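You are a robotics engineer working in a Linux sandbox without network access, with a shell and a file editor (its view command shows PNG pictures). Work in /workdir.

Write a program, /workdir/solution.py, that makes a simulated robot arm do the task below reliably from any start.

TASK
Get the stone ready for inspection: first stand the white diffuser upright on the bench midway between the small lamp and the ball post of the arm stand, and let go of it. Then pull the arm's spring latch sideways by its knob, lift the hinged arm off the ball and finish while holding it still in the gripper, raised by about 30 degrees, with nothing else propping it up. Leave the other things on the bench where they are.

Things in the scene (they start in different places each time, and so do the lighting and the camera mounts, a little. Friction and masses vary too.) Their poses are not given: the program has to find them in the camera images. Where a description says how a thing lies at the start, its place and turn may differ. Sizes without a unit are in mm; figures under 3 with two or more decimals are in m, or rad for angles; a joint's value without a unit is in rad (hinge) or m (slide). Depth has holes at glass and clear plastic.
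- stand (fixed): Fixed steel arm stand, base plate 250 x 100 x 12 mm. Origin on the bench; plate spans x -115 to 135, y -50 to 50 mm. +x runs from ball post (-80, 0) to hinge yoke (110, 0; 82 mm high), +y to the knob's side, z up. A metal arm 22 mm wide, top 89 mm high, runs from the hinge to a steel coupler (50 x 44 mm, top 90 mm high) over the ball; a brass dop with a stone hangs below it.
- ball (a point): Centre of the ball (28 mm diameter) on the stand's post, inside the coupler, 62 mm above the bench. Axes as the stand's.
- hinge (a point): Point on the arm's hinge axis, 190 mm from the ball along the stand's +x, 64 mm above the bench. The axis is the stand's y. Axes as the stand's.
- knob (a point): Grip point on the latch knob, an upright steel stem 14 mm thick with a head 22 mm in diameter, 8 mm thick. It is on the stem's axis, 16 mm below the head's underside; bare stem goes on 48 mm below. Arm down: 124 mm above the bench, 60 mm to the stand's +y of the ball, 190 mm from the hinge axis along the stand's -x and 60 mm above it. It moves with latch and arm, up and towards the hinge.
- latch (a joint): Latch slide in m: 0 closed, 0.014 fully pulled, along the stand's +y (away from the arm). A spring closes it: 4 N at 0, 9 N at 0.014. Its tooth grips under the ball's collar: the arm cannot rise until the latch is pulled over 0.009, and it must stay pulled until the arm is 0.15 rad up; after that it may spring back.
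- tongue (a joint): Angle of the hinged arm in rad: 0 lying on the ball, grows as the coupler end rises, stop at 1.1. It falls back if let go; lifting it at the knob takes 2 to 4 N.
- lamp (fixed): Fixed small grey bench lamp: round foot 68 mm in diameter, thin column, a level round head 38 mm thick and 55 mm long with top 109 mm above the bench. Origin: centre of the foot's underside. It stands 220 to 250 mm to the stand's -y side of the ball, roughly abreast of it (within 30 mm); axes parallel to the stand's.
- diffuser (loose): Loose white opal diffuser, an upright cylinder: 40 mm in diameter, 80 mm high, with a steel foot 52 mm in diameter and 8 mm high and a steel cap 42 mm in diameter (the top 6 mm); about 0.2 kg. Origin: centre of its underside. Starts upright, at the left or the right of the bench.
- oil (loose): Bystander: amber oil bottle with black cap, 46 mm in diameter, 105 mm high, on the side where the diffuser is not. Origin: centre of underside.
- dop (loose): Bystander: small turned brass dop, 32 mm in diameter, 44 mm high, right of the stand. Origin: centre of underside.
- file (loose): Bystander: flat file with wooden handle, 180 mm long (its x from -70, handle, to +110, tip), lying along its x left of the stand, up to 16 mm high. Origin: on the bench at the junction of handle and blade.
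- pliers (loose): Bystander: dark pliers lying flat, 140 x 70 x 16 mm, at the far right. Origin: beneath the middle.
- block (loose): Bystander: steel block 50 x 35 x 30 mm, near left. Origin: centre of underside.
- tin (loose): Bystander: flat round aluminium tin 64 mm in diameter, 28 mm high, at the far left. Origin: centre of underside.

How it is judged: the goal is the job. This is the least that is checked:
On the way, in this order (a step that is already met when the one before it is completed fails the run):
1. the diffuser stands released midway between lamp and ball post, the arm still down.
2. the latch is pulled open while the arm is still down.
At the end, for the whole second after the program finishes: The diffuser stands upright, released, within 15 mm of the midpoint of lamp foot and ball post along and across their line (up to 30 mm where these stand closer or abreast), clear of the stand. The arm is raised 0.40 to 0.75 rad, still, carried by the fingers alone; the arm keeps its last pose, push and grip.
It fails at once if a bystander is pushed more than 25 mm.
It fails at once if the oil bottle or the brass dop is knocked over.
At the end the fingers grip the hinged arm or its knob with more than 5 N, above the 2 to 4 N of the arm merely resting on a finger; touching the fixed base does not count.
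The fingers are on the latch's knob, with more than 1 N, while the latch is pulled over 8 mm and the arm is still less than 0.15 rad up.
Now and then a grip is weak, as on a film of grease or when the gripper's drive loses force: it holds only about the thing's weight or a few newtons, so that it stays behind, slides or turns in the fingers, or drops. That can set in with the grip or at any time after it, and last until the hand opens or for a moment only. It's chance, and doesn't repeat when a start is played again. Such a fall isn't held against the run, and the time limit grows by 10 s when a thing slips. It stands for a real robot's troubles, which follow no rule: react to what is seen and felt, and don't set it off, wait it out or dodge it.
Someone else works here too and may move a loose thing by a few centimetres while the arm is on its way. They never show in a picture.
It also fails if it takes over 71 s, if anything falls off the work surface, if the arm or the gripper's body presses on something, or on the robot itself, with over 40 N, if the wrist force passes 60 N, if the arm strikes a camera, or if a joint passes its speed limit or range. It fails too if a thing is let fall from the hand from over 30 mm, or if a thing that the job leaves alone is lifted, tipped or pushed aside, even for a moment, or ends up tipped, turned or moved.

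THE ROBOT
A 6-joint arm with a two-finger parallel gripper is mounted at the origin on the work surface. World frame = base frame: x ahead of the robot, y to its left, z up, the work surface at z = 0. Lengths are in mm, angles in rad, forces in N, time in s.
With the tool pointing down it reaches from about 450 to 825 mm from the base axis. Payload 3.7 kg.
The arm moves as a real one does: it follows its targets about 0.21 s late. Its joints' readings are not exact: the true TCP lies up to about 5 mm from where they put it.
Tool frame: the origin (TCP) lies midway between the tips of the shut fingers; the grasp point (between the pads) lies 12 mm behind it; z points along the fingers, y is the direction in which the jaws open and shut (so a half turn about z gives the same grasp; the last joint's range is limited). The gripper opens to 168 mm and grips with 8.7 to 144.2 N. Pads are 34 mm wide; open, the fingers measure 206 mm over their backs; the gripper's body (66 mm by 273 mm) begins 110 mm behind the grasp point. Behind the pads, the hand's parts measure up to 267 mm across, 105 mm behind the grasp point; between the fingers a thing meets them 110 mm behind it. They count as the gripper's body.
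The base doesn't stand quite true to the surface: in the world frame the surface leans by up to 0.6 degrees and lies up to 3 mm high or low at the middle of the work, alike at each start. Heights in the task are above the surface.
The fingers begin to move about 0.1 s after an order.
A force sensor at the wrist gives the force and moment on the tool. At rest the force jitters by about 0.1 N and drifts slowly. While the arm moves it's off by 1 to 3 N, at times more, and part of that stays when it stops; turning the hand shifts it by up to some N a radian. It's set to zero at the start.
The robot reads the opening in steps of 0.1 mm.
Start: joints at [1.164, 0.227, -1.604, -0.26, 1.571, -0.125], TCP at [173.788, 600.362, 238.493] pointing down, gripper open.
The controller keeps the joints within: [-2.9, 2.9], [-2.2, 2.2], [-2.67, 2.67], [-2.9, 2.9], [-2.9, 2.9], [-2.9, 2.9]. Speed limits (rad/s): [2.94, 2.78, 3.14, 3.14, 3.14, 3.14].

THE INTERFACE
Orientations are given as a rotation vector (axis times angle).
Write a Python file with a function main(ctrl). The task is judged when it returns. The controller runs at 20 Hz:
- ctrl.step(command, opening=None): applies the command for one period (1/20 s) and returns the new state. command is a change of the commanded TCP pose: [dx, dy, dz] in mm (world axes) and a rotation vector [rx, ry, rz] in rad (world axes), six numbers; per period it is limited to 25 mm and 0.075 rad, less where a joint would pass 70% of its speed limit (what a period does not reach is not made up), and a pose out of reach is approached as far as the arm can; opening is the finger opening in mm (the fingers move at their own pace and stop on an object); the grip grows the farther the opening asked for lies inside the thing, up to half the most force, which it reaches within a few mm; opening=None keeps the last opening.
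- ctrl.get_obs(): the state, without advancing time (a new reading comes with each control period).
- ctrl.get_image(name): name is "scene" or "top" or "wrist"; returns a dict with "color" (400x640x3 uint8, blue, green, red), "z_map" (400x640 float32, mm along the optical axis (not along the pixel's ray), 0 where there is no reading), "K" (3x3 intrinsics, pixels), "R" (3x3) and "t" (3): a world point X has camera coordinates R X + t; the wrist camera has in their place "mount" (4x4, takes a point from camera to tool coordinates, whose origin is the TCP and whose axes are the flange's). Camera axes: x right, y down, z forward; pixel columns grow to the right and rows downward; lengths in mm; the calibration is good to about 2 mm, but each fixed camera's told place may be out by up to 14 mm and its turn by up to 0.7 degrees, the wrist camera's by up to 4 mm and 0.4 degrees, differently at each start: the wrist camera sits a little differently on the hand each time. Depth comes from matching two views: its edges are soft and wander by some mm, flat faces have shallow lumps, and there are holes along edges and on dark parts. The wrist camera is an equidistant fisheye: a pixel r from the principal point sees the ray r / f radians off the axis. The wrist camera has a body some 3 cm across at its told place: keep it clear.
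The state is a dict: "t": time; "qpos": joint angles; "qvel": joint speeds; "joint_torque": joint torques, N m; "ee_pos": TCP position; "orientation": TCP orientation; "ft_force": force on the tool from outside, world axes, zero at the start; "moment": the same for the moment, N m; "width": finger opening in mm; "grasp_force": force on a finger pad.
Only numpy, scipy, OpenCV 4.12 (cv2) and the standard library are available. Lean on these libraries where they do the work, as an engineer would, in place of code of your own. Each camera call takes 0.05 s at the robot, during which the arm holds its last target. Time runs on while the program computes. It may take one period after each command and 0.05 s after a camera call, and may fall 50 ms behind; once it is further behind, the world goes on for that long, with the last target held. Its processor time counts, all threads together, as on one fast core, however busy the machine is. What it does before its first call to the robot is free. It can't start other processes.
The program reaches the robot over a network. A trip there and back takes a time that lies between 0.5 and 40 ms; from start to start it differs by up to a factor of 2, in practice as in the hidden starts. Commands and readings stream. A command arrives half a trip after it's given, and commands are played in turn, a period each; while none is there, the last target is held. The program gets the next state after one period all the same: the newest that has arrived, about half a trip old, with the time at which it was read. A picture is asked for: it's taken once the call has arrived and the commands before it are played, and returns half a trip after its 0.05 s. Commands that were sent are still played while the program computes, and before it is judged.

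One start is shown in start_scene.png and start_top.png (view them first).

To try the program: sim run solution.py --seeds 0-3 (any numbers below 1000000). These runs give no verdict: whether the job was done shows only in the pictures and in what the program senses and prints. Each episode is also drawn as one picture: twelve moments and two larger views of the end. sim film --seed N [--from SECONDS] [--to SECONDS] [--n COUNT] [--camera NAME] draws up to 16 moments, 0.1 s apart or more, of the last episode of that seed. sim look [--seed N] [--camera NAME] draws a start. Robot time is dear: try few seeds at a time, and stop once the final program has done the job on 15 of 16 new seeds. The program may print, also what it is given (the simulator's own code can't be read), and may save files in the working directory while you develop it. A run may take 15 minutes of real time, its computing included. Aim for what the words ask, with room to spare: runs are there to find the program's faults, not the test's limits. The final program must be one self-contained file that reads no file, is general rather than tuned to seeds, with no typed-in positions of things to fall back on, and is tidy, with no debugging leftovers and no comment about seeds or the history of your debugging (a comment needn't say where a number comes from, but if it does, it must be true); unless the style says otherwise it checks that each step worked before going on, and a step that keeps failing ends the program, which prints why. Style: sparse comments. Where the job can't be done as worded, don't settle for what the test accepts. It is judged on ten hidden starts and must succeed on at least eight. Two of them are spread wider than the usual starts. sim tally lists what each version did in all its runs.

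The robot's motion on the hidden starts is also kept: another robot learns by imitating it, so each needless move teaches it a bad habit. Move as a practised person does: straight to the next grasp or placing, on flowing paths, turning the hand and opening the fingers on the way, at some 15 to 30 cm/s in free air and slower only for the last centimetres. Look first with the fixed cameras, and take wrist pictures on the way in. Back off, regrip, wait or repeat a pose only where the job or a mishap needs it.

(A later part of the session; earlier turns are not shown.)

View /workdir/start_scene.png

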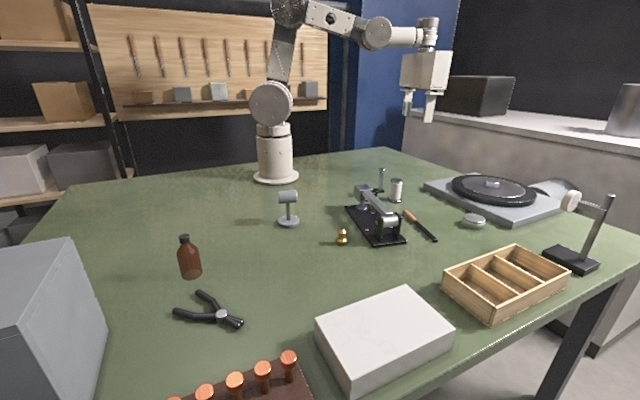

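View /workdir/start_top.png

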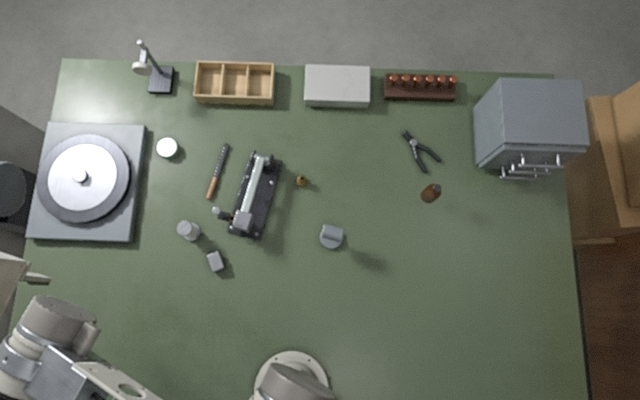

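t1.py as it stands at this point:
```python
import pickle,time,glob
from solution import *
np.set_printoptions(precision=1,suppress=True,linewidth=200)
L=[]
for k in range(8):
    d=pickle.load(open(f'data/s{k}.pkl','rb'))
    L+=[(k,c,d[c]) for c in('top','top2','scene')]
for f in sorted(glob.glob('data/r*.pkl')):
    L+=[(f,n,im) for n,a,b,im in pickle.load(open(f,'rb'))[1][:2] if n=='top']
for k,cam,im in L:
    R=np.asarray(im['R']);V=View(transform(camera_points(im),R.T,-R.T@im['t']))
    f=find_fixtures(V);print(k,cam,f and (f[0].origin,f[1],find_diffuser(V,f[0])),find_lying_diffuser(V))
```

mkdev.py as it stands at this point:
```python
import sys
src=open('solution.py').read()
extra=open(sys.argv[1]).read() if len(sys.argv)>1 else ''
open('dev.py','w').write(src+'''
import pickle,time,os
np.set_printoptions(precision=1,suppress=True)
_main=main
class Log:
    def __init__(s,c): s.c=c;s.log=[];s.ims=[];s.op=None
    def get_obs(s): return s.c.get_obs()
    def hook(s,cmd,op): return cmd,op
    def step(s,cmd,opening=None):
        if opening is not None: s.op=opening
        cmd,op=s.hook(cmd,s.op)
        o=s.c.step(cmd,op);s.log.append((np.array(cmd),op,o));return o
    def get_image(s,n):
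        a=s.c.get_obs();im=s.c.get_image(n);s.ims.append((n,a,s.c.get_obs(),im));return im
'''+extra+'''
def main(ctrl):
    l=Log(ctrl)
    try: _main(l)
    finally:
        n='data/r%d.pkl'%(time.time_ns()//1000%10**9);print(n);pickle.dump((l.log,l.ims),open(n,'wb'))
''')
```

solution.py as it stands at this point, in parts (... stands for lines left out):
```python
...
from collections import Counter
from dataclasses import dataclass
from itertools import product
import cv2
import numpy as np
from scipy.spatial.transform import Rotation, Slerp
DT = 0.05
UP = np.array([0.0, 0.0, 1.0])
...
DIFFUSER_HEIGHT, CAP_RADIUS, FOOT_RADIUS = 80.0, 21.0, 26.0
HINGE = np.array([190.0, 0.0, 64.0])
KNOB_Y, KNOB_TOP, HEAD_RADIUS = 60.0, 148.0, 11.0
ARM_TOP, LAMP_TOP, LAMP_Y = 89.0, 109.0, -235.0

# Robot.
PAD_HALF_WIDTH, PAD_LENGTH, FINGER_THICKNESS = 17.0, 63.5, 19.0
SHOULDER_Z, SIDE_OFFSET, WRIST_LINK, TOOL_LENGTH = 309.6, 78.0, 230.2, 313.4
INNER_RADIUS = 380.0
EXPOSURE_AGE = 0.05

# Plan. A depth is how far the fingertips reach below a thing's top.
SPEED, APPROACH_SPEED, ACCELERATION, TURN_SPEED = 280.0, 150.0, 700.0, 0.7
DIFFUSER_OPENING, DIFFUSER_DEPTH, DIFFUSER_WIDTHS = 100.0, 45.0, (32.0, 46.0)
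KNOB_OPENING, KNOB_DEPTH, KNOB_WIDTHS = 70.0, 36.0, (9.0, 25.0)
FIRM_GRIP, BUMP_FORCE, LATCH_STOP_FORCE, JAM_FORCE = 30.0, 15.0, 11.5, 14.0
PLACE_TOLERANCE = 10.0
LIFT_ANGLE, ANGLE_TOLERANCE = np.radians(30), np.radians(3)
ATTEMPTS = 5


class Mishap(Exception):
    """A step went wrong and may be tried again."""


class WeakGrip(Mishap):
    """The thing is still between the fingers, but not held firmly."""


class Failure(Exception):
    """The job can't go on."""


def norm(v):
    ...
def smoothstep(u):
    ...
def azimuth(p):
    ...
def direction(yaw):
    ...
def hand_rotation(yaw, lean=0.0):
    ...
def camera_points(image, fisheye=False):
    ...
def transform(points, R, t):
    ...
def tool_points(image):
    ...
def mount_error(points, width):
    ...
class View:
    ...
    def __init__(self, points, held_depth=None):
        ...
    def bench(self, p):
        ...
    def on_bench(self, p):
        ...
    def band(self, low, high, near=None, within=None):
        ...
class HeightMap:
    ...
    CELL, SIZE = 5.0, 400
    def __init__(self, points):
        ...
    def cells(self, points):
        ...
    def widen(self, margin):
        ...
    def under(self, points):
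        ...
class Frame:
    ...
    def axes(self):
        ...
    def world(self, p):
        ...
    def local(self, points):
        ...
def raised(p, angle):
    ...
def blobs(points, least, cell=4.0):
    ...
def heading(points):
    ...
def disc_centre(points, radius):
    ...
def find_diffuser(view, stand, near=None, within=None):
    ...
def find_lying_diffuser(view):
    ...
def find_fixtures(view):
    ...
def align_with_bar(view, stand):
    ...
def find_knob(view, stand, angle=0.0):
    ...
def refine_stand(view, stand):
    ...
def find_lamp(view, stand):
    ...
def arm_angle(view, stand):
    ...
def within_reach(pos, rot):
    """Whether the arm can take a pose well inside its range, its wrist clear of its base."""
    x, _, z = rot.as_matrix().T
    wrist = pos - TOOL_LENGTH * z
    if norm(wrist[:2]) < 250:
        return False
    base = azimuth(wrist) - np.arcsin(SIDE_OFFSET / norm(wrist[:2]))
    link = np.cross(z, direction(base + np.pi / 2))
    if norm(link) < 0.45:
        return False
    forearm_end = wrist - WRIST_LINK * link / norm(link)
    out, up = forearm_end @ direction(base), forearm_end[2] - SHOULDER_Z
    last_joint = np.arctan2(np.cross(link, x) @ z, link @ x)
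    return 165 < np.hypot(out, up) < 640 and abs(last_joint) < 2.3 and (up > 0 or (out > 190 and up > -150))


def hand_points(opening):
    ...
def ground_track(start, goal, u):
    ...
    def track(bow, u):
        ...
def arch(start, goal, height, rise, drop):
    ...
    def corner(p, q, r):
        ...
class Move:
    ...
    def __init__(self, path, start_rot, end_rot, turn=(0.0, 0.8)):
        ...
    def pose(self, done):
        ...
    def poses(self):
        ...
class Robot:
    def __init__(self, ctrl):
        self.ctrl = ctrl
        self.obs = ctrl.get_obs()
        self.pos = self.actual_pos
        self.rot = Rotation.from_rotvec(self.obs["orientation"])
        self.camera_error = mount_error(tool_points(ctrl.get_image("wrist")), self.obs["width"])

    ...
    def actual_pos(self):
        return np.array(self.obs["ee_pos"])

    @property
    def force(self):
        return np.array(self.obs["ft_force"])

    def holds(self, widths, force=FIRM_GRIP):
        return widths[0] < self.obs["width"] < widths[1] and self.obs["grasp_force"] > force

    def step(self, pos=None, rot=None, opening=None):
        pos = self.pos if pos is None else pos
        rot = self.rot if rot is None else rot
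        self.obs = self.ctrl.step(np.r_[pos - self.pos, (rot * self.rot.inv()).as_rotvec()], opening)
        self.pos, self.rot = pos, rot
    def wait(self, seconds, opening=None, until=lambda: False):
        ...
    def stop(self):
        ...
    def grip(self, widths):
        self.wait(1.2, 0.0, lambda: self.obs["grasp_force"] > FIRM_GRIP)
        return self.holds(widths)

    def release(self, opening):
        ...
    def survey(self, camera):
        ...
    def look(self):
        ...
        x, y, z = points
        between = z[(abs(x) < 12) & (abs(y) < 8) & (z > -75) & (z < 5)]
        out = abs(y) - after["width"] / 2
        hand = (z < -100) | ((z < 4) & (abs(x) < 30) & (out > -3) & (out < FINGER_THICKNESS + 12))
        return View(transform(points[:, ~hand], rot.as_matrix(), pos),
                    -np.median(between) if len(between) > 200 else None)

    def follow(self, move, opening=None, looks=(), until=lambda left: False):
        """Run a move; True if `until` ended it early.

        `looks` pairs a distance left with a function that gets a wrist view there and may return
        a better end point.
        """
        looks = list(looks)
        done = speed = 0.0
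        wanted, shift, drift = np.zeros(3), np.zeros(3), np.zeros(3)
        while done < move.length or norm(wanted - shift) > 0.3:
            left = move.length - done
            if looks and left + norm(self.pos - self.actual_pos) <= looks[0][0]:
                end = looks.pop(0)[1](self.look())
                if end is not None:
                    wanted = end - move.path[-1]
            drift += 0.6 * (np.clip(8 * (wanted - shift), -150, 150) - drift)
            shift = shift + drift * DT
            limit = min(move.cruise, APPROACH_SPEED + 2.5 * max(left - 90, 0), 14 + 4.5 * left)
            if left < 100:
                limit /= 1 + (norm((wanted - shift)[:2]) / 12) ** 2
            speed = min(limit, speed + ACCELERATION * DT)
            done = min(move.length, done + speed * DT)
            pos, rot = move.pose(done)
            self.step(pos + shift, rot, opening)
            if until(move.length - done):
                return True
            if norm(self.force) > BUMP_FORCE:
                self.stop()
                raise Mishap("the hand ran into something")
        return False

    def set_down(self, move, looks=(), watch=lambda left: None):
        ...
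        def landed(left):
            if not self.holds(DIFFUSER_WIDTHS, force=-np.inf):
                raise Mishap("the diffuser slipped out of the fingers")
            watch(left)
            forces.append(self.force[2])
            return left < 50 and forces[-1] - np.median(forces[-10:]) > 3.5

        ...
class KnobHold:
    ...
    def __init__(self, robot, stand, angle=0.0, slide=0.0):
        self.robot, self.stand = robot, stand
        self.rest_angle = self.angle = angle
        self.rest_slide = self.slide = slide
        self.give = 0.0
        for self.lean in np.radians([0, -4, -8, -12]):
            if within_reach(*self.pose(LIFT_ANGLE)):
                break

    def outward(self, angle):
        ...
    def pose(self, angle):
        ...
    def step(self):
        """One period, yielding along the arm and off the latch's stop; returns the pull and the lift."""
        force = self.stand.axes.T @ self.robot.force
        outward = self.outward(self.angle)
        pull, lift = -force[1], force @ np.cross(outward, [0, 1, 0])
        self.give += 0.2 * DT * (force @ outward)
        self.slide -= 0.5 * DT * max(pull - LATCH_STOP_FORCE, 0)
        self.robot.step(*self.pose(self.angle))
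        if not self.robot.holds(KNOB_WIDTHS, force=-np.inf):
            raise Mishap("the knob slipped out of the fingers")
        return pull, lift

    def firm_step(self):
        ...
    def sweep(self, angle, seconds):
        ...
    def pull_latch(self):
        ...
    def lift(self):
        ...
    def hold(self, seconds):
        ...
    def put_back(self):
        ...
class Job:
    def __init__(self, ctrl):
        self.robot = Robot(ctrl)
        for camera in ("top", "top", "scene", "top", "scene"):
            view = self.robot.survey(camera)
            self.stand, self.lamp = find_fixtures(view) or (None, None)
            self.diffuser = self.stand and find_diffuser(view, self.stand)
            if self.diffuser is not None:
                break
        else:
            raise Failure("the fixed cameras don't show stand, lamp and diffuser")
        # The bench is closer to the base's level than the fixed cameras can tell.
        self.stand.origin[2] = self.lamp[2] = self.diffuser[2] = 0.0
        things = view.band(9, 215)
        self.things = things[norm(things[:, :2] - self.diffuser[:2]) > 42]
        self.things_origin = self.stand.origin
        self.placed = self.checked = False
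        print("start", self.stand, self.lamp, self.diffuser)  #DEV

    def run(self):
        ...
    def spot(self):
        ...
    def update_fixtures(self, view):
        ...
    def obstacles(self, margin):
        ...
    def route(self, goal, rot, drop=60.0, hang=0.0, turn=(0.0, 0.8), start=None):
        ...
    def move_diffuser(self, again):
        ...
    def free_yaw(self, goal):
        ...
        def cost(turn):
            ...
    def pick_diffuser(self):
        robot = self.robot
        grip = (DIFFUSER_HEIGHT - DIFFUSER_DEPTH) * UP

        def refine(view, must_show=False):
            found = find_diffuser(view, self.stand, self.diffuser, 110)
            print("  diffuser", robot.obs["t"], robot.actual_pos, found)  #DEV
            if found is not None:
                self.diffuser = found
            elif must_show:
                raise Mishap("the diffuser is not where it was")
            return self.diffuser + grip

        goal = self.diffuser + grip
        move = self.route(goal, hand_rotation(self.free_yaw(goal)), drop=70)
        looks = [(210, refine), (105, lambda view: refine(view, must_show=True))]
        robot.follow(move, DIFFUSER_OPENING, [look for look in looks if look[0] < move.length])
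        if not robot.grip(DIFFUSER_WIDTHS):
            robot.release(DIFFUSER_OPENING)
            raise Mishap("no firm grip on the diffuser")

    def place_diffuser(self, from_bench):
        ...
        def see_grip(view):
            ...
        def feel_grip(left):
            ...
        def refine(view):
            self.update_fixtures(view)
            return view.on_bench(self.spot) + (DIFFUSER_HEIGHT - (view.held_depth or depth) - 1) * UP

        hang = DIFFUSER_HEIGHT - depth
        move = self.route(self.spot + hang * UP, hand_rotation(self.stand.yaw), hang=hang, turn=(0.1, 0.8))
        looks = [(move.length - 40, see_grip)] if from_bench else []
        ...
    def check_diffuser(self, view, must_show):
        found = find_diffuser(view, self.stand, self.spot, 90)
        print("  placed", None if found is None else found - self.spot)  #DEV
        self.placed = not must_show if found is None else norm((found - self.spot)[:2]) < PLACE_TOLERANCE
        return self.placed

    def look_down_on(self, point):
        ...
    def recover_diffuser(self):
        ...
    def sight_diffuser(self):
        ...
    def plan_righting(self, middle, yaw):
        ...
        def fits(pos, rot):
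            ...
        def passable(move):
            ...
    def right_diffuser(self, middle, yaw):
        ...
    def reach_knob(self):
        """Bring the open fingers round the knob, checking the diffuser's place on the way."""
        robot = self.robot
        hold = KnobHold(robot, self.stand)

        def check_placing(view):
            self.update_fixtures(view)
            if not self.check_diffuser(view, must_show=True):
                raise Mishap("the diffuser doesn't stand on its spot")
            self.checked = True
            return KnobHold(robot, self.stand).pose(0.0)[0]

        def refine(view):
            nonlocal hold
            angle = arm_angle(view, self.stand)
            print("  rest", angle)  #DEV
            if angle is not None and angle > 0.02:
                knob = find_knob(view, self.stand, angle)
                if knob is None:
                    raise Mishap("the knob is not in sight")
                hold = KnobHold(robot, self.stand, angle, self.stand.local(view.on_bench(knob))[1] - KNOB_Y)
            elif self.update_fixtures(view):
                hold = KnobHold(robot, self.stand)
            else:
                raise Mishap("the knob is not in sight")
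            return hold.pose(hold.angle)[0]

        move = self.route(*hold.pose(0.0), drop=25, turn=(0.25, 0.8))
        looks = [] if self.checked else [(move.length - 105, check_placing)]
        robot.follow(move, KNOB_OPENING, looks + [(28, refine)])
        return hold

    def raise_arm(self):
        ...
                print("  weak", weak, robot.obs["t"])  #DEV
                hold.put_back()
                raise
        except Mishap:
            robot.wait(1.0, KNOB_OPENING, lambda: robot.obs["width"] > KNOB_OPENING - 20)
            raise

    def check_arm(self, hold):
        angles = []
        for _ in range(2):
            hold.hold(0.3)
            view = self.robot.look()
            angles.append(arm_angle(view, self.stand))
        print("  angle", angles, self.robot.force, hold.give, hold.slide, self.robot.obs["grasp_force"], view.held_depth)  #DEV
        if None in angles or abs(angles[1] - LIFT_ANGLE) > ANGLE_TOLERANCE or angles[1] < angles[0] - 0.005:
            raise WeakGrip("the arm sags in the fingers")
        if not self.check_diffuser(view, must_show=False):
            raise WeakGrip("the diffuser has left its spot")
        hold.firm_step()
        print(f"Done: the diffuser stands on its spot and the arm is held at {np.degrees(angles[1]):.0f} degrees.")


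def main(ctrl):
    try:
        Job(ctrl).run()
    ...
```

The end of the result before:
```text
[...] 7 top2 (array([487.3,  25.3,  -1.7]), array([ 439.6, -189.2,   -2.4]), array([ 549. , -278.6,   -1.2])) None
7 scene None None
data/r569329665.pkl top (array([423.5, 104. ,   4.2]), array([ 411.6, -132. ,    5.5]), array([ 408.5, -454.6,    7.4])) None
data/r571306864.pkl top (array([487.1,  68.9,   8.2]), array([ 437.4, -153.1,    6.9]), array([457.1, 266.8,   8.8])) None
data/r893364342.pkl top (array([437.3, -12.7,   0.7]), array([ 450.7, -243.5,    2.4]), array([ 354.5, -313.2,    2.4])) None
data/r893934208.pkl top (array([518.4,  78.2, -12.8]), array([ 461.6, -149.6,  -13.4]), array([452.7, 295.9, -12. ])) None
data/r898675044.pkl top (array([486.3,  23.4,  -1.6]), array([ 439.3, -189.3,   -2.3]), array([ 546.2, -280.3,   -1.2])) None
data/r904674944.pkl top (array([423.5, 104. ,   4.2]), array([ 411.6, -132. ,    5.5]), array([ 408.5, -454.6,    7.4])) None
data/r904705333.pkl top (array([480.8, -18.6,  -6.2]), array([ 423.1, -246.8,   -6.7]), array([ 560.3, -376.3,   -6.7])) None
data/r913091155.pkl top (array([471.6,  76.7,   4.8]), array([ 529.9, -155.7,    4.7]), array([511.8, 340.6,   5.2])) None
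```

```bash
cd /workdir; sim run dev.py --seeds 4,6,7,9,10,11 2>&1 | sed 's/np.float64//g; s/array//g'
```

```text
seed 4: ran (15.11 s)
  peaks (forces smoothed over 0.04 s; joint_speed as a share of its limit): {'wrist_N': 24.06, 'joint_speed': 0.31}
  printed:
    start Frame(origin=([518.4,  78.2,   0. ]), yaw=(-0.2519860863685608)) [ 461.6 -149.6    0. ] [452.7 295.9   0. ]
      diffuser 1.7 [389.9 366.8 157.2] [460.3 296.    1.2]
      diffuser 2.1667 [454.1 303.5 121.4] [461.8 295.3   1.5]
      depth 4.0417 [461.  294.9 101.5] 43.80228
      fixtures Frame(origin=([528.6,  78.3,   1.9]), yaw=(-0.26103973388671875)) [ 476.6 -152.6    0.4] 43.763943
      down 6.9583 [502.6 -37.1  34. ] [503.4 -36.8  37. ] [-1.3  1.1  7.2]
      fixtures Frame(origin=([530.8,  80.7,   3.4]), yaw=(-0.2566019296646118)) [ 477.9 -150.6    1.8] None
      placed [ 0.3 -0.3  0. ]
      rest -0.0001131533125578732
      fixtures Frame(origin=([529.2,  79.2,   1.4]), yaw=(-0.2613440752029419)) [ 475.7 -152.    -0.5] 12.432468
      grip 9.85 13.578 [-2.8  1.2  5.3]
      pulled 11.0 20.11481120439942 [ -6.5 -14.3   9.7]
      angle [(0.5122744679854921), (0.5152695347444842)] [ 1.1 -8.6 -5.6] 3.043181418828628 17.375707127180494 69.76127699017525 34.61247
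      placed [-1.4  0.3  0.5]
    Done: the diffuser stands on its spot and the arm is held at 30 degrees.
    data/r145147560.pkl
seed 6: ran (16.19 s)
  peaks (forces smoothed over 0.04 s; joint_speed as a share of its limit): {'wrist_N': 19.89, 'joint_speed': 0.34}
  printed:
    start Frame(origin=([437.3, -12.7,   0. ]), yaw=(-0.1002705842256546)) [ 450.7 -243.5    0. ] [ 354.5 -313.2    0. ]
      diffuser 3.7917 [ 364.2 -270.2  207.2] [ 360.4 -312.1   -0.6]
      diffuser 4.25 [ 360.1 -310.9  127.6] [ 361.3 -311.2    0.6]
      depth 6.1667 [ 361.6 -309.2  100.2] 43.25676
      fixtures Frame(origin=([447.2,  -9.9,   0.2]), yaw=(-0.08744264394044876)) [ 457.9 -240.9   -0.8] 43.201607
      down 8.2333 [ 452.6 -125.4   34. ] [ 453.3 -125.3   37.2] [-1.7  0.6  8.8]
      fixtures Frame(origin=([446.2, -10.8,   1.4]), yaw=(-0.07790359109640121)) [ 457.6 -241.6    0.3] None
      placed [2.1 2.2 0. ]
      rest -0.0008843645449964077
      fixtures Frame(origin=([445.5, -10.2,   0.1]), yaw=(-0.08616330474615097)) [ 456.8 -240.6   -1.4] 12.88678
      grip 11.1083 13.578 [-2.5  0.2  4.9]
      pulled 12.1083 18.63660734087826 [  1.4 -14.7   5.6]
      angle [(0.5120715547194721), (0.5147066150041846)] [  1.5 -10.3  -5. ] 2.2201639457253957 16.512649882496024 69.46440517902374 35.375298
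      placed [0.7 1.1 1.5]
    Done: the diffuser stands on its spot and the arm is held at 29 degrees.
    data/r144914707.pkl
seed 7: ran (16.09 s)
  peaks (forces smoothed over 0.04 s; joint_speed as a share of its limit): {'wrist_N': 19.22, 'joint_speed': 0.33}
  printed:
    start Frame(origin=([486.3,  23.4,   0. ]), yaw=(-0.1418408304452896)) [ 439.3 -189.3    0. ] [ 546.2 -280.3    0. ]
      diffuser 3.5917 [ 508.  -189.3  152. ] [ 553.2 -283.8    0.7]
      diffuser 4.05 [ 547.5 -273.2  123.4] [ 552.5 -281.5    1.3]
      depth 5.9667 [ 551.3 -279.6  101.6] 43.908707
      fixtures Frame(origin=([494. ,  27.5,  -0.1]), yaw=(-0.17726755142211914)) [ 445.7 -190.    -0.8] 43.943268
      down 8.0833 [469.9 -81.2  33.1] [470.7 -81.3  36.6] [-2.3  0.   8.8]
      fixtures Frame(origin=([493.7,  26.9,   1.1]), yaw=(-0.17564378678798676)) [ 446.  -189.7    0.4] None
      placed [2.3 0.3 0. ]
      rest 0.0005225784553283264
      fixtures Frame(origin=([493.8,  27.2,   0.4]), yaw=(-0.16953955590724945)) [ 445.5 -190.6   -0.6] 14.121429
      grip 10.9583 13.578 [-1.5  1.   2.4]
      pulled 12.0083 19.156617234171254 [ -0.9 -13.4   4.5]
      angle [(0.5140054493069716), (0.516477964258987)] [  1.  -10.2  -5.2] 2.765351752062555 16.785462290706985 69.22643601894379 35.6716
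      placed [-0.5  0.7  1.3]
    Done: the diffuser stands on its spot and the arm is held at 30 degrees.
    data/r144855687.pkl
seed 9: ran (15.27 s)
  peaks (forces smoothed over 0.04 s; joint_speed as a share of its limit): {'wrist_N': 19.74, 'joint_speed': 0.3}; upsets: ['diffuser was moved 22 mm at 1.5 s']
  printed:
    start Frame(origin=([526.4,  73.8,   0. ]), yaw=(0.1487259715795517)) [ 571.3 -144.4    0. ] [503.2 404.5   0. ]
      diffuser 1.5917 [423.1 452.  157.3] [468.8 395.3   2.1]
      diffuser 2.0083 [466.5 405.6 127.2] [471.4 390.    2.2]
      depth 3.9667 [471.  389.3  98.2] 43.939163
      fixtures Frame(origin=([517.9,  64.5,   1.6]), yaw=(0.1564481407403946)) [ 565.9 -152.     1.5] 43.880524
      down 7.2333 [541.8 -43.7  34.2] [542.7 -43.7  37.3] [-1.7 -0.2  6.2]
      fixtures Frame(origin=([518. ,  65. ,   1.1]), yaw=(0.15525032579898834)) [ 565.7 -151.3    1. ] None
      placed [ 1.1 -0.1  0. ]
      rest 0.0008861061705026096
      fixtures Frame(origin=([516. ,  64.2,   1.4]), yaw=(0.15469412505626678)) [ 564.4 -152.1    1. ] 11.838844
      grip 10.1167 13.724 [-3.1  1.5  3.9]
      pulled 11.1667 19.16068997412876 [  3.7 -13.2   4.1]
      angle [(0.5144109026901449), (0.5164478287543537)] [ 4.3 -9.  -6.5] 2.204707517109212 17.435532091145948 70.69898061454296 34.81315
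      placed [0.9 0.5 0.3]
    Done: the diffuser stands on its spot and the arm is held at 30 degrees.
    data/r150510434.pkl
seed 10: ran (16.41 s)
  peaks (forces smoothed over 0.04 s; joint_speed as a share of its limit): {'wrist_N': 24.55, 'joint_speed': 0.34}
  printed:
    start Frame(origin=([487.9, 142.5,   0. ]), yaw=(-0.20932576060295105)) [434.9 -94.6   0. ] [ 397.8 -295.3    0. ]
      diffuser 3.55 [ 400.  -199.4  151.1] [ 400.6 -299.6    0.4]
      diffuser 4.025 [ 400.3 -290.7  119.7] [ 400.3 -300.6    0.7]
      depth 5.8917 [ 400.  -298.5   98.1] 43.71581
      fixtures Frame(origin=([491.6, 143.7,   1.3]), yaw=(-0.22033996880054474)) [439.8 -94.8  -0.8] 43.71628
      down 8.4167 [465.7  24.5  34. ] [466.5  24.7  37.4] [-1.5  0.4  6.4]
      fixtures Frame(origin=([491.3, 144.3,   2.2]), yaw=(-0.22187532484531403)) [440.4 -94.5  -0. ] None
      placed [1.4 0.9 0. ]
      rest 0.0010359819212773652
      fixtures Frame(origin=([490.1, 144. ,   1.8]), yaw=(-0.21793381869792938)) [438.4 -95.6  -0.7] 13.741001
      grip 11.3 13.578 [-3.4  0.8  6.3]
      pulled 12.3 18.64439356997198 [ -6.4 -13.9  10.8]
      angle [(0.511933633153311), (0.5138864998808438)] [ 0.8 -9.1 -5. ] 2.3080261429145406 16.28454086384587 69.44131135940552 35.091114
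      placed [0.5 3.7 0.6]
    Done: the diffuser stands on its spot and the arm is held at 29 degrees.
    data/r161738817.pkl
seed 11: ran (16.76 s)
  peaks (forces smoothed over 0.04 s; joint_speed as a share of its limit): {'wrist_N': 18.71, 'joint_speed': 0.37}
  printed:
    start Frame(origin=([439.9, -16.5,   0. ]), yaw=(-0.2606082260608673)) [ 359.5 -223.2    0. ] [ 466.8 -386.1    0. ]
      diffuser 4.0 [ 459.9 -320.7  178.2] [ 482.5 -390.7    1.4]
      diffuser 4.475 [ 479.6 -387.   119.5] [ 483.3 -389.8    1.7]
      depth 6.3417 [ 482.4 -387.8   99.8] 43.82476
      fixtures Frame(origin=([461.4, -18.3,  -0.5]), yaw=(-0.29448485374450684)) [ 377.9 -224.7   -0.4] 43.86901
      down 8.7167 [ 419.7 -121.5   33.5] [ 420.4 -121.7   37. ] [-3.4  1.9 11.3]
      fixtures Frame(origin=([460.2, -18.4,   0.7]), yaw=(-0.29533833265304565)) [ 378.2 -225.     0.8] None
      placed [ 1.4 -0.   0. ]
      rest 0.001986163206887423
      fixtures Frame(origin=([459.5, -17.9,   1.7]), yaw=(-0.2964453399181366)) [ 376.5 -224.4    1.5] 14.924385
      grip 11.6 13.578 [-1.9  3.   3.6]
      pulled 12.65 19.162432789667236 [ -4.9 -12.5   6.1]
      angle [(0.5183181407046837), (0.5202951761310896)] [ 0.2 -9.3 -4.9] 1.867363016811457 17.251447689694892 71.46434314548969 34.950645
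      placed [ 0.1 -1.6  0.5]
    Done: the diffuser stands on its spot and the arm is held at 30 degrees.
    data/r166008768.pkl
seed 4 drawn, picture: /workdir/pics/film_23_4.png
seed 6 drawn, picture: /workdir/pics/film_23_6.png
seed 7 drawn, picture: /workdir/pics/film_23_7.png
seed 9 drawn, picture: /workdir/pics/film_23_9.png
seed 10 drawn, picture: /workdir/pics/film_23_10.png
seed 11 drawn, picture: /workdir/pics/film_23_11.png
6 run
```

```bash
cd /workdir; cat > inj.py <<'E'
def _hook(s,cmd,op):
    o=s.log[-1][2] if s.log else None
    st=s.__dict__.setdefault('st',dict(d=0,k=0))
    if o is None: return cmd,op
    if op==0 and 32<o['width']<46 and o['grasp_force']>30 or 0<st['d']<DD+DN: st['d']+=1
    if op==0 and 9<o['width']<25 and o['grasp_force']>30 or 0<st['k']<KD+KN: st['k']+=1
    if DD<=st['d']<DD+DN: op=DW
    if KD<=st['k']<KD+KN: op=KW
    return cmd,op
Log.hook=_hook
E
mk(){ (echo "$1"; cat inj.py) > x.txt; python3 mkdev.py x.txt; }
mk "DD,DN,DW,KD,KN,KW=18,7,50,45,7,32"; sim run dev.py --seeds 4,5 2>&1 | sed 's/np.float64//g; s/array//g'
```

```text
seed 4: ran (36.95 s, 0.11 s of it while the program computed)
  peaks (forces smoothed over 0.04 s; joint_speed as a share of its limit): {'wrist_N': 27.43, 'joint_speed': 0.56}
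  printed:
    start Frame(origin=([518.4,  78.2,   0. ]), yaw=(-0.2519860863685608)) [ 461.6 -149.6    0. ] [452.7 295.9   0. ]
      diffuser 1.7 [389.9 366.8 157.2] [460.3 296.    1.2]
      diffuser 2.1667 [454.1 303.5 121.4] [461.8 295.3   1.5]
      depth 4.0417 [461.  294.9 101.5] 43.80228
    4.6 s: the diffuser slipped out of the fingers
      search 5.1083 [472.1 174.2 212.2] (([498.2, 284. ,   2.2]), (1.2730094844854747))
      search 5.4833 [472.1 174.2 212.2] (([498.7, 283.5,   2.2]), (1.2872710874798765))
      righting 5.4833 [496.7 276.6  17.2] [-0.2 -0.6 -0.8] [498.7 283.5   2.2] [ 0.6 -0.6 -0.6]
      down 14.7417 [505.  277.   33.7] [505.1 277.   36.9] [-0.2  1.2  2. ]
      diffuser 18.925 [480.7 271.5 226.9] [500.2 283.4   1.5]
      diffuser 19.5 [500.7 283.1 120.6] [500.6 283.6   2.1]
      depth 21.3667 [499.7 283.3 100.1] 43.501354
      fixtures Frame(origin=([528.6,  78.5,   2. ]), yaw=(-0.2599308490753174)) [ 476.4 -151.8    0.4] 43.533985
      down 24.2333 [502.5 -36.6  34.2] [503.4 -36.5  37.3] [-1.2  0.9  6.5]
      fixtures Frame(origin=([528.8,  79.7,   1.4]), yaw=(-0.2592460513114929)) [ 477.1 -152.3   -0.2] None
      placed [0.5 0.7 0. ]
      rest 0.0001490648398228822
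      fixtures Frame(origin=([529.2,  79. ,   1.4]), yaw=(-0.2587626874446869)) [ 475.6 -151.7   -0.4] 14.599026
      grip 27.125 13.578 [0.2 1.7 2.2]
      pulled 28.225 19.62764123765383 [ -6.5 -13.9   9.2]
      weak the grip on the knob went weak 29.475
    30.0 s: the knob slipped out of the fingers
      rest 0.06826597624678933
      grip 31.8 13.724 [-0.3  0.3 -1.4]
      pulled 32.85 19.182326729847222 [ -9.7 -11.9   4.1]
      angle [(0.530213811226394), (0.5322613087386527)] [ 1.9 -9.5 -4.1] 3.521331180329447 17.372729138085255 66.53004538267851 35.773533
      placed [-1.4  0.9  0.5]
    Done: the diffuser stands on its spot and the arm is held at 30 degrees.
    data/r220649812.pkl
seed 5: ran (38.89 s, 0.13 s of it while the program computed)
  peaks (forces smoothed over 0.04 s; joint_speed as a share of its limit): {'wrist_N': 25.24, 'joint_speed': 0.56}
  printed:
    start Frame(origin=([480.8, -18.6,   0. ]), yaw=(-0.16165390610694885)) [ 423.1 -246.8    0. ] [ 560.3 -376.3    0. ]
      diffuser 3.9417 [ 525.3 -286.5  151.5] [ 567.  -382.2    0.6]
      diffuser 4.4 [ 561.7 -371.9  122.1] [ 567.4 -380.9    1.9]
      depth 6.2667 [ 566.5 -379.2  100.2] 43.27291
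    6.8 s: the diffuser slipped out of the fingers
      search 7.3333 [ 503.3 -243.   175.5] (([ 570.5, -225.7,    0.8]), (0.6009322266761714))
      search 7.7 [ 503.3 -243.   175.5] (([ 565.1, -218.1,    0.7]), (0.5686840658410945))
      search 8.0667 [ 503.3 -243.   175.5] (([ 563.5, -214.3,    0.7]), (0.563853614957676))
      search 8.4333 [ 503.3 -243.   175.5] (([ 562.8, -213.9,    0.7]), (0.5580732892333492))
      righting 8.4333 [ 556.7 -217.7   15.6] [-0.5 -0.3 -0.8] [ 562.8 -213.9    0.7] [ 0.  -0.8 -0.6]
      down 17.2667 [ 563.1 -222.9   32.4] [ 563.  -222.9   36.4] [0.7 1.7 4.6]
      diffuser 21.25 [ 540.2 -206.2  228.2] [ 563.2 -214.8    0.1]
      diffuser 22.0083 [ 563.6 -215.3  126.5] [ 563.3 -215.4    2. ]
      depth 23.925 [ 563.2 -215.1   89.1] 43.15638
      fixtures Frame(origin=([487.2, -16.8,   0.2]), yaw=(-0.14676372706890106)) [ 428.1 -249.8   -0.7] 43.14907
      down 26.2417 [ 457.7 -133.2   33.8] [ 458.5 -133.6   37.2] [0.1 0.4 4.7]
      fixtures Frame(origin=([486.8, -16.8,   0. ]), yaw=(-0.14431895315647125)) [ 428.2 -249.4   -1. ] None
      placed [ 1.3 -0.2  0. ]
      rest 0.004035920698515411
      fixtures Frame(origin=([484.7, -17.4,   0.3]), yaw=(-0.14364825189113617)) [ 425.6 -250.7   -1. ] 13.723396
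      grip 29.125 13.578 [-1.3  3.5  3.7]
      pulled 30.325 20.643658907901937 [ -0.6 -14.2   4. ]
      weak the grip on the knob went weak 31.475
    32.0 s: the knob slipped out of the fingers
      rest 0.07212839769947141
      grip 33.7417 13.578 [ 1.1 -1.7 -1.6]
      pulled 34.7917 19.38615981249602 [ -1.6 -14.7   1.9]
      angle [(0.5339288209032897), (0.5351208717629384)] [ 3.6 -9.9 -2.9] 2.760317679999358 17.39758988883515 70.34854263067245 35.582344
      placed [-0.2  0.7  0.6]
    Done: the diffuser stands on its spot and the arm is held at 31 degrees.
    data/r221632862.pkl
seed 4 drawn, picture: /workdir/pics/film_25_4.png
seed 5 drawn, picture: /workdir/pics/film_25_5.png
2 run
```

```bash
cd /workdir; sim film --seed 5 --from 6.5 --to 21 --n 16; sim tally | tail -8
```

View /workdir/pics/film_25_4.png

```text
picture: /workdir/pics/part_0_5.png
version 1, cap.py: 8 runs, on seeds 0-7; peak wrist force 0 N, highest fall 0 mm, largest shift of a thing to be left alone 0 mm
version 2, probe.py: 1 runs, on seeds 3; peak wrist force 2 N, highest fall 0 mm, largest shift of a thing to be left alone 0 mm
version 3, dev.py: 2 runs, on seeds 2-3; peak wrist force 35 N, highest fall 0 mm, largest shift of a thing to be left alone 0 mm
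version 4, dev.py: 6 runs, on seeds 3-8; peak wrist force 21 N, highest fall 0 mm, largest shift of a thing to be left alone 0 mm
version 5, dev.py: 6 runs, on seeds 4,6-7,9-11; peak wrist force 25 N, highest fall 0 mm, largest shift of a thing to be left alone 0 mm
version 6, dev.py: 2 runs, on seeds 4-5; peak wrist force 27 N, highest fall 102 mm, largest shift of a thing to be left alone 0 mm
The program as it stands hasn't run.
```

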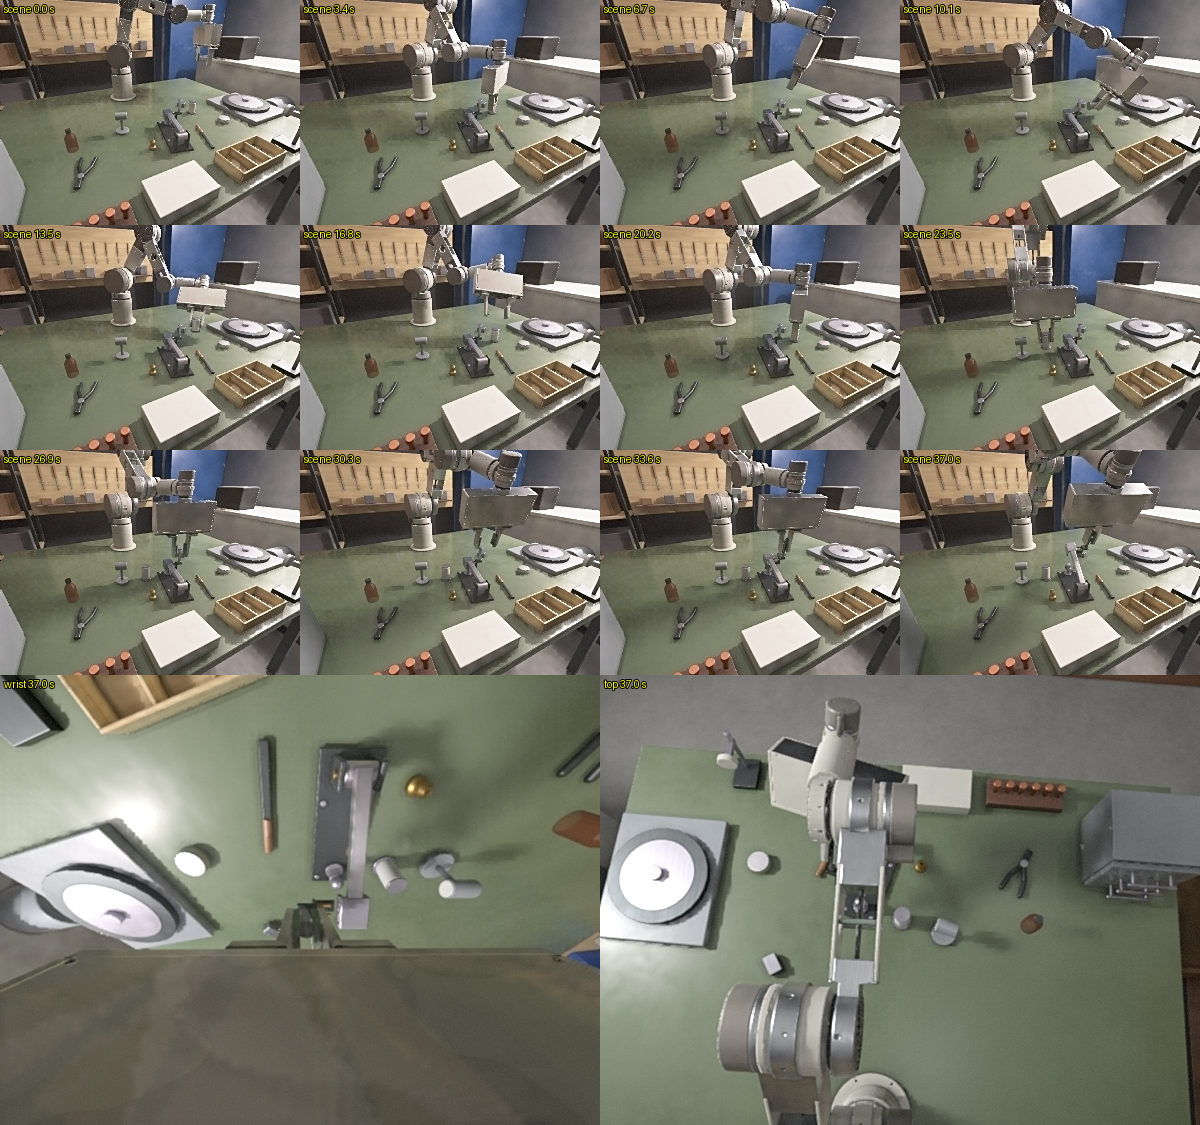

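```bash
cd /workdir; cp solution.py src.py; python3 - <<'E'
s=open('src.py').read()
def rep(a,b):
    global s
    assert s.count(a)==1,(a,s.count(a))
    s=s.replace(a,b)
def between(a,b,new):
    global s
    i=s.index(a);j=s.index(b,i) if b else len(s)
    s=s[:i]+new+s[j:]
rep('''class WeakGrip(Mishap):
    """The thing is still between the fingers, but not held firmly."""''','''class HeldMishap(Mishap):
    """A mishap with the thing still between the fingers: it must be put back first."""''')
s=s.replace('WeakGrip','HeldMishap')
rep('INNER_RADIUS = 380.0\n','SHORTEST_SPAN, LONGEST_SPAN, INNER_RADIUS = 180.0, 640.0, 380.0\n')
rep('''    return 165 < np.hypot(out, up) < 640 and abs(last_joint) < 2.3 and (up > 0 or (out > 190 and up > -150))
''','''    clear_of_base = up > 0 or (out > 190 and up > -150)
    return SHORTEST_SPAN < np.hypot(out, up) < LONGEST_SPAN and abs(last_joint) < 2.3 and clear_of_base


def downward_rotation(pos, yaw):
    """The hand pointing down at `pos`, leaning outwards only as far as the elbow needs near the base."""
    for lean in np.radians(range(0, 16, 2)):
        rot = Rotation.from_rotvec(lean * direction(azimuth(pos) + np.pi / 2)) * hand_rotation(yaw)
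        if within_reach(pos, rot):
            return rot
    raise Failure(f"the place at {pos[0]:.0f}, {pos[1]:.0f} is out of reach")
''')
rep('''    def holds(self, widths, force=FIRM_GRIP):
        return widths[0] < self.obs["width"] < widths[1] and self.obs["grasp_force"] > force
''','''    def holds(self, widths):
        return widths[0] < self.obs["width"] < widths[1] and self.obs["grasp_force"] > FIRM_GRIP

    def has_lost(self, widths):
        return self.obs["width"] < widths[0]
''')
rep('if not self.holds(DIFFUSER_WIDTHS, force=-np.inf):','if self.has_lost(DIFFUSER_WIDTHS):')
rep('if not self.robot.holds(KNOB_WIDTHS, force=-np.inf):','if self.robot.has_lost(KNOB_WIDTHS):')
rep('''        return np.array(self.obs["ft_force"])
''','''        return np.array(self.obs["ft_force"]) - self.force_offset
''')
rep('''        self.camera_error = mount''','''        self.force_offset = np.zeros(3)
        self.camera_error = mount''')
rep('''        self.wait(1.2, 0.0, lambda: self.obs["grasp_force"] > FIRM_GRIP)
        return''','''        """Close the fingers, zeroing the wrist force while they are still on their way."""
        self.wait(0.15, 0.0)
        self.force_offset += self.force
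        self.wait(1.0, until=lambda: self.obs["grasp_force"] > FIRM_GRIP)
        return''')
rep('''    def follow(self, move, opening=None, looks=(), until=lambda left: False):''','''    def follow(self, move, opening=None, end_opening=None, looks=(), until=lambda left: False):''')
rep('self.step(pos + shift, rot, opening)','self.step(pos + shift, rot, end_opening if end_opening and left < 10 else opening)')
rep('''            return left < 50 and forces[-1] - np.median(forces[-10:]) > 3.5''','''            return left < 50 and forces[-1] - np.median(forces[-10:]) > (3.5 if left < 5 else 8)''')
rep('''        for self.lean in np.radians([0, -4, -8, -12]):
            if within_reach(*self.pose(LIFT_ANGLE)):
                break
''','''        for self.lean in np.radians([0, -4, 4, -8, 8, -12]):
            if within_reach(*self.pose(0.0)) and within_reach(*self.pose(LIFT_ANGLE)):
                break
''')
between('        for camera in ("top", "top"','        # The bench is closer','''        self.stand = self.diffuser = None
        for camera in ("top", "top", "scene") * 3:
            view = self.robot.survey(camera)
            if self.stand is None:
                self.stand, self.lamp = find_fixtures(view) or (None, None)
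                things = view.band(9, 215)
            if self.stand is not None:
                self.diffuser = find_diffuser(view, self.stand)
            if self.diffuser is not None:
                break
        else:
            raise Failure("the fixed cameras don't show stand, lamp and diffuser")
''')
rep('''        things = view.band(9, 215)
        self.things =''','''        self.things =''')
rep('self.route(goal, hand_rotation(self.free_yaw(goal)), drop=70)','self.route(goal, downward_rotation(goal, self.free_yaw(goal)), drop=70)')
rep('robot.follow(move, DIFFUSER_OPENING, [look for look in looks if look[0] < move.length])',
    'robot.follow(move, DIFFUSER_OPENING, end_opening=65.0, looks=[look for look in looks if look[0] < move.length])')
rep('robot.follow(move, KNOB_OPENING, looks + [(28, refine)])','robot.follow(move, KNOB_OPENING, looks=looks + [(28, refine)])')
rep('''            return view.on_bench(self.spot) + (DIFFUSER_HEIGHT - (view.held_depth or depth) - 1) * UP

        hang = DIFFUSER_HEIGHT - depth
        move = self.route(self.spot + hang * UP, hand_rotation(self.stand.yaw), hang=hang, turn=(0.1, 0.8))
''','''            return view.on_bench(self.spot) + above_foot(view.held_depth or depth)

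        def above_foot(depth):
            axis = rot.apply(-UP)
            return (DIFFUSER_HEIGHT - depth - 1) * axis + FOOT_RADIUS * norm(axis[:2]) * UP

        hang = DIFFUSER_HEIGHT - depth
        rot = downward_rotation(self.spot + hang * UP, self.stand.yaw)
        move = self.route(self.spot + above_foot(depth), rot, hang=hang, turn=(0.1, 0.8))
''')
rep('''        self.placed = not must_show if found is None else norm((found - self.spot)[:2]) < PLACE_TOLERANCE
''','''        if found is not None or must_show:
            self.placed = found is not None and norm((found - self.spot)[:2]) < PLACE_TOLERANCE
''')
between('    def check_arm(','        if not self.check_diffuser(view, must_show=False)','''    def check_arm(self, hold):
        depths = []
        for _ in range(2):
            hold.hold(0.3)
            view = self.robot.look()
            depths.append(view.held_depth)
        angle = arm_angle(view, self.stand)
        print("  angle", angle, depths, self.robot.force, hold.give, hold.slide, self.robot.obs["grasp_force"])  #DEV
        if angle is None or abs(angle - LIFT_ANGLE) > ANGLE_TOLERANCE:
            raise HeldMishap("the arm is not at its angle")
        if None not in depths and depths[0] - depths[1] > 0.6:
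            raise HeldMishap("the knob creeps in the fingers")
''')
rep('np.degrees(angles[1])','np.degrees(angle)')
open('src.py','w').write(s)
E
sed -i "s/open('solution.py')/open('src.py')/" mkdev.py
cat > t2.py <<'E'
import pickle,glob
from src import *
for f in sorted(glob.glob('data/r*.pkl')):
    log,ims=pickle.load(open(f,'rb'))
    if log[-1][2]['width']>20 or len(ims)<10: continue
    e=mount_error(tool_points(ims[0][3]),168.05);o=[]
    for n,a,b,im in ims[-2:]:
        x,y,z=tool_points(im)-e[:,None];m=(abs(x)<12)&(abs(y)<8)&(z>-75)&(z<5);o.append((m.sum(),round(-np.median(z[m]),2)))
    print(f,o)
E
python3 t2.py | sed 's/np.[a-z]*64//g'
echo "SHORTEST_SPAN=235.0" > x.txt; python3 mkdev.py x.txt; sim run dev.py --seeds 3 | sed 's/np.float64//g; s/array//g'
```

```text
data/r144855687.pkl [((964), (35.65)), ((968), (35.67))]
data/r144914707.pkl [((958), (35.43)), ((986), (35.38))]
data/r145147560.pkl [((897), (34.76)), ((862), (34.61))]
data/r150510434.pkl [((952), (34.84)), ((942), (34.81))]
data/r161738817.pkl [((958), (35.13)), ((950), (35.05))]
data/r166008768.pkl [((898), (35.08)), ((891), (34.95))]
data/r220649812.pkl [((833), (35.81)), ((803), (35.77))]
data/r221632862.pkl [((886), (35.68)), ((875), (35.58))]
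data/r904674944.pkl [((932), (35.45)), ((934), (35.42))]
data/r904705333.pkl [((926), (35.48)), ((909), (35.43))]
data/r913091155.pkl [((942), (34.23)), ((926), (34.28))]
seed 3: ran (17.31 s)
  peaks (forces smoothed over 0.04 s; joint_speed as a share of its limit): {'wrist_N': 19.48, 'joint_speed': 0.31}; upsets: ['diffuser was moved 25 mm at 3.6 s']
  printed:
    start Frame(origin=([423.5, 104. ,   0. ]), yaw=(0.06399834156036377)) [ 411.6 -132.     0. ] [ 408.5 -454.6    0. ]
      diffuser 4.2 [ 412.3 -384.5  181.1] [ 400.7 -428.7   -0.6]
      diffuser 4.6667 [ 401.6 -429.4  124.3] [ 400.8 -429.    -0. ]
      depth 6.3417 [ 400.5 -426.6  100. ] 43.487785
      fixtures Frame(origin=([427.4, 113.2,   0.7]), yaw=(0.03887435048818588)) [ 415.5 -123.5   -0.6] 43.471603
      down 9.2583 [426.4  -5.4  36.8] [427.1  -5.3  39.7] [-1.8  0.3  5.2]
      fixtures Frame(origin=([427.3, 112.7,   0.3]), yaw=(0.03479044884443283)) [ 414.5 -123.1   -1.2] None
      placed [1.7 1.  0. ]
      rest 0.0018005676004040627
      fixtures Frame(origin=([427. , 113.1,   0.2]), yaw=(0.03676967695355415)) [ 413.4 -124.3   -1.8] 12.972145
      grip 12.15 13.578 [-3.   2.1  5.1]
      pulled 13.2 19.159038405633524 [  1.  -13.6   7.6]
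      angle 0.519128422726721 [np.float32(35.37422), np.float32(35.185257)] [ 3.  -9.  -4.8] 2.4203811911272064 17.09822171941073 69.90802109241486
      placed [-0.7  0.4  0.6]
    Done: the diffuser stands on its spot and the arm is held at 30 degrees.
    data/r372261180.pkl
seed 3 drawn, picture: /workdir/pics/film_26_3.png
1 run
```

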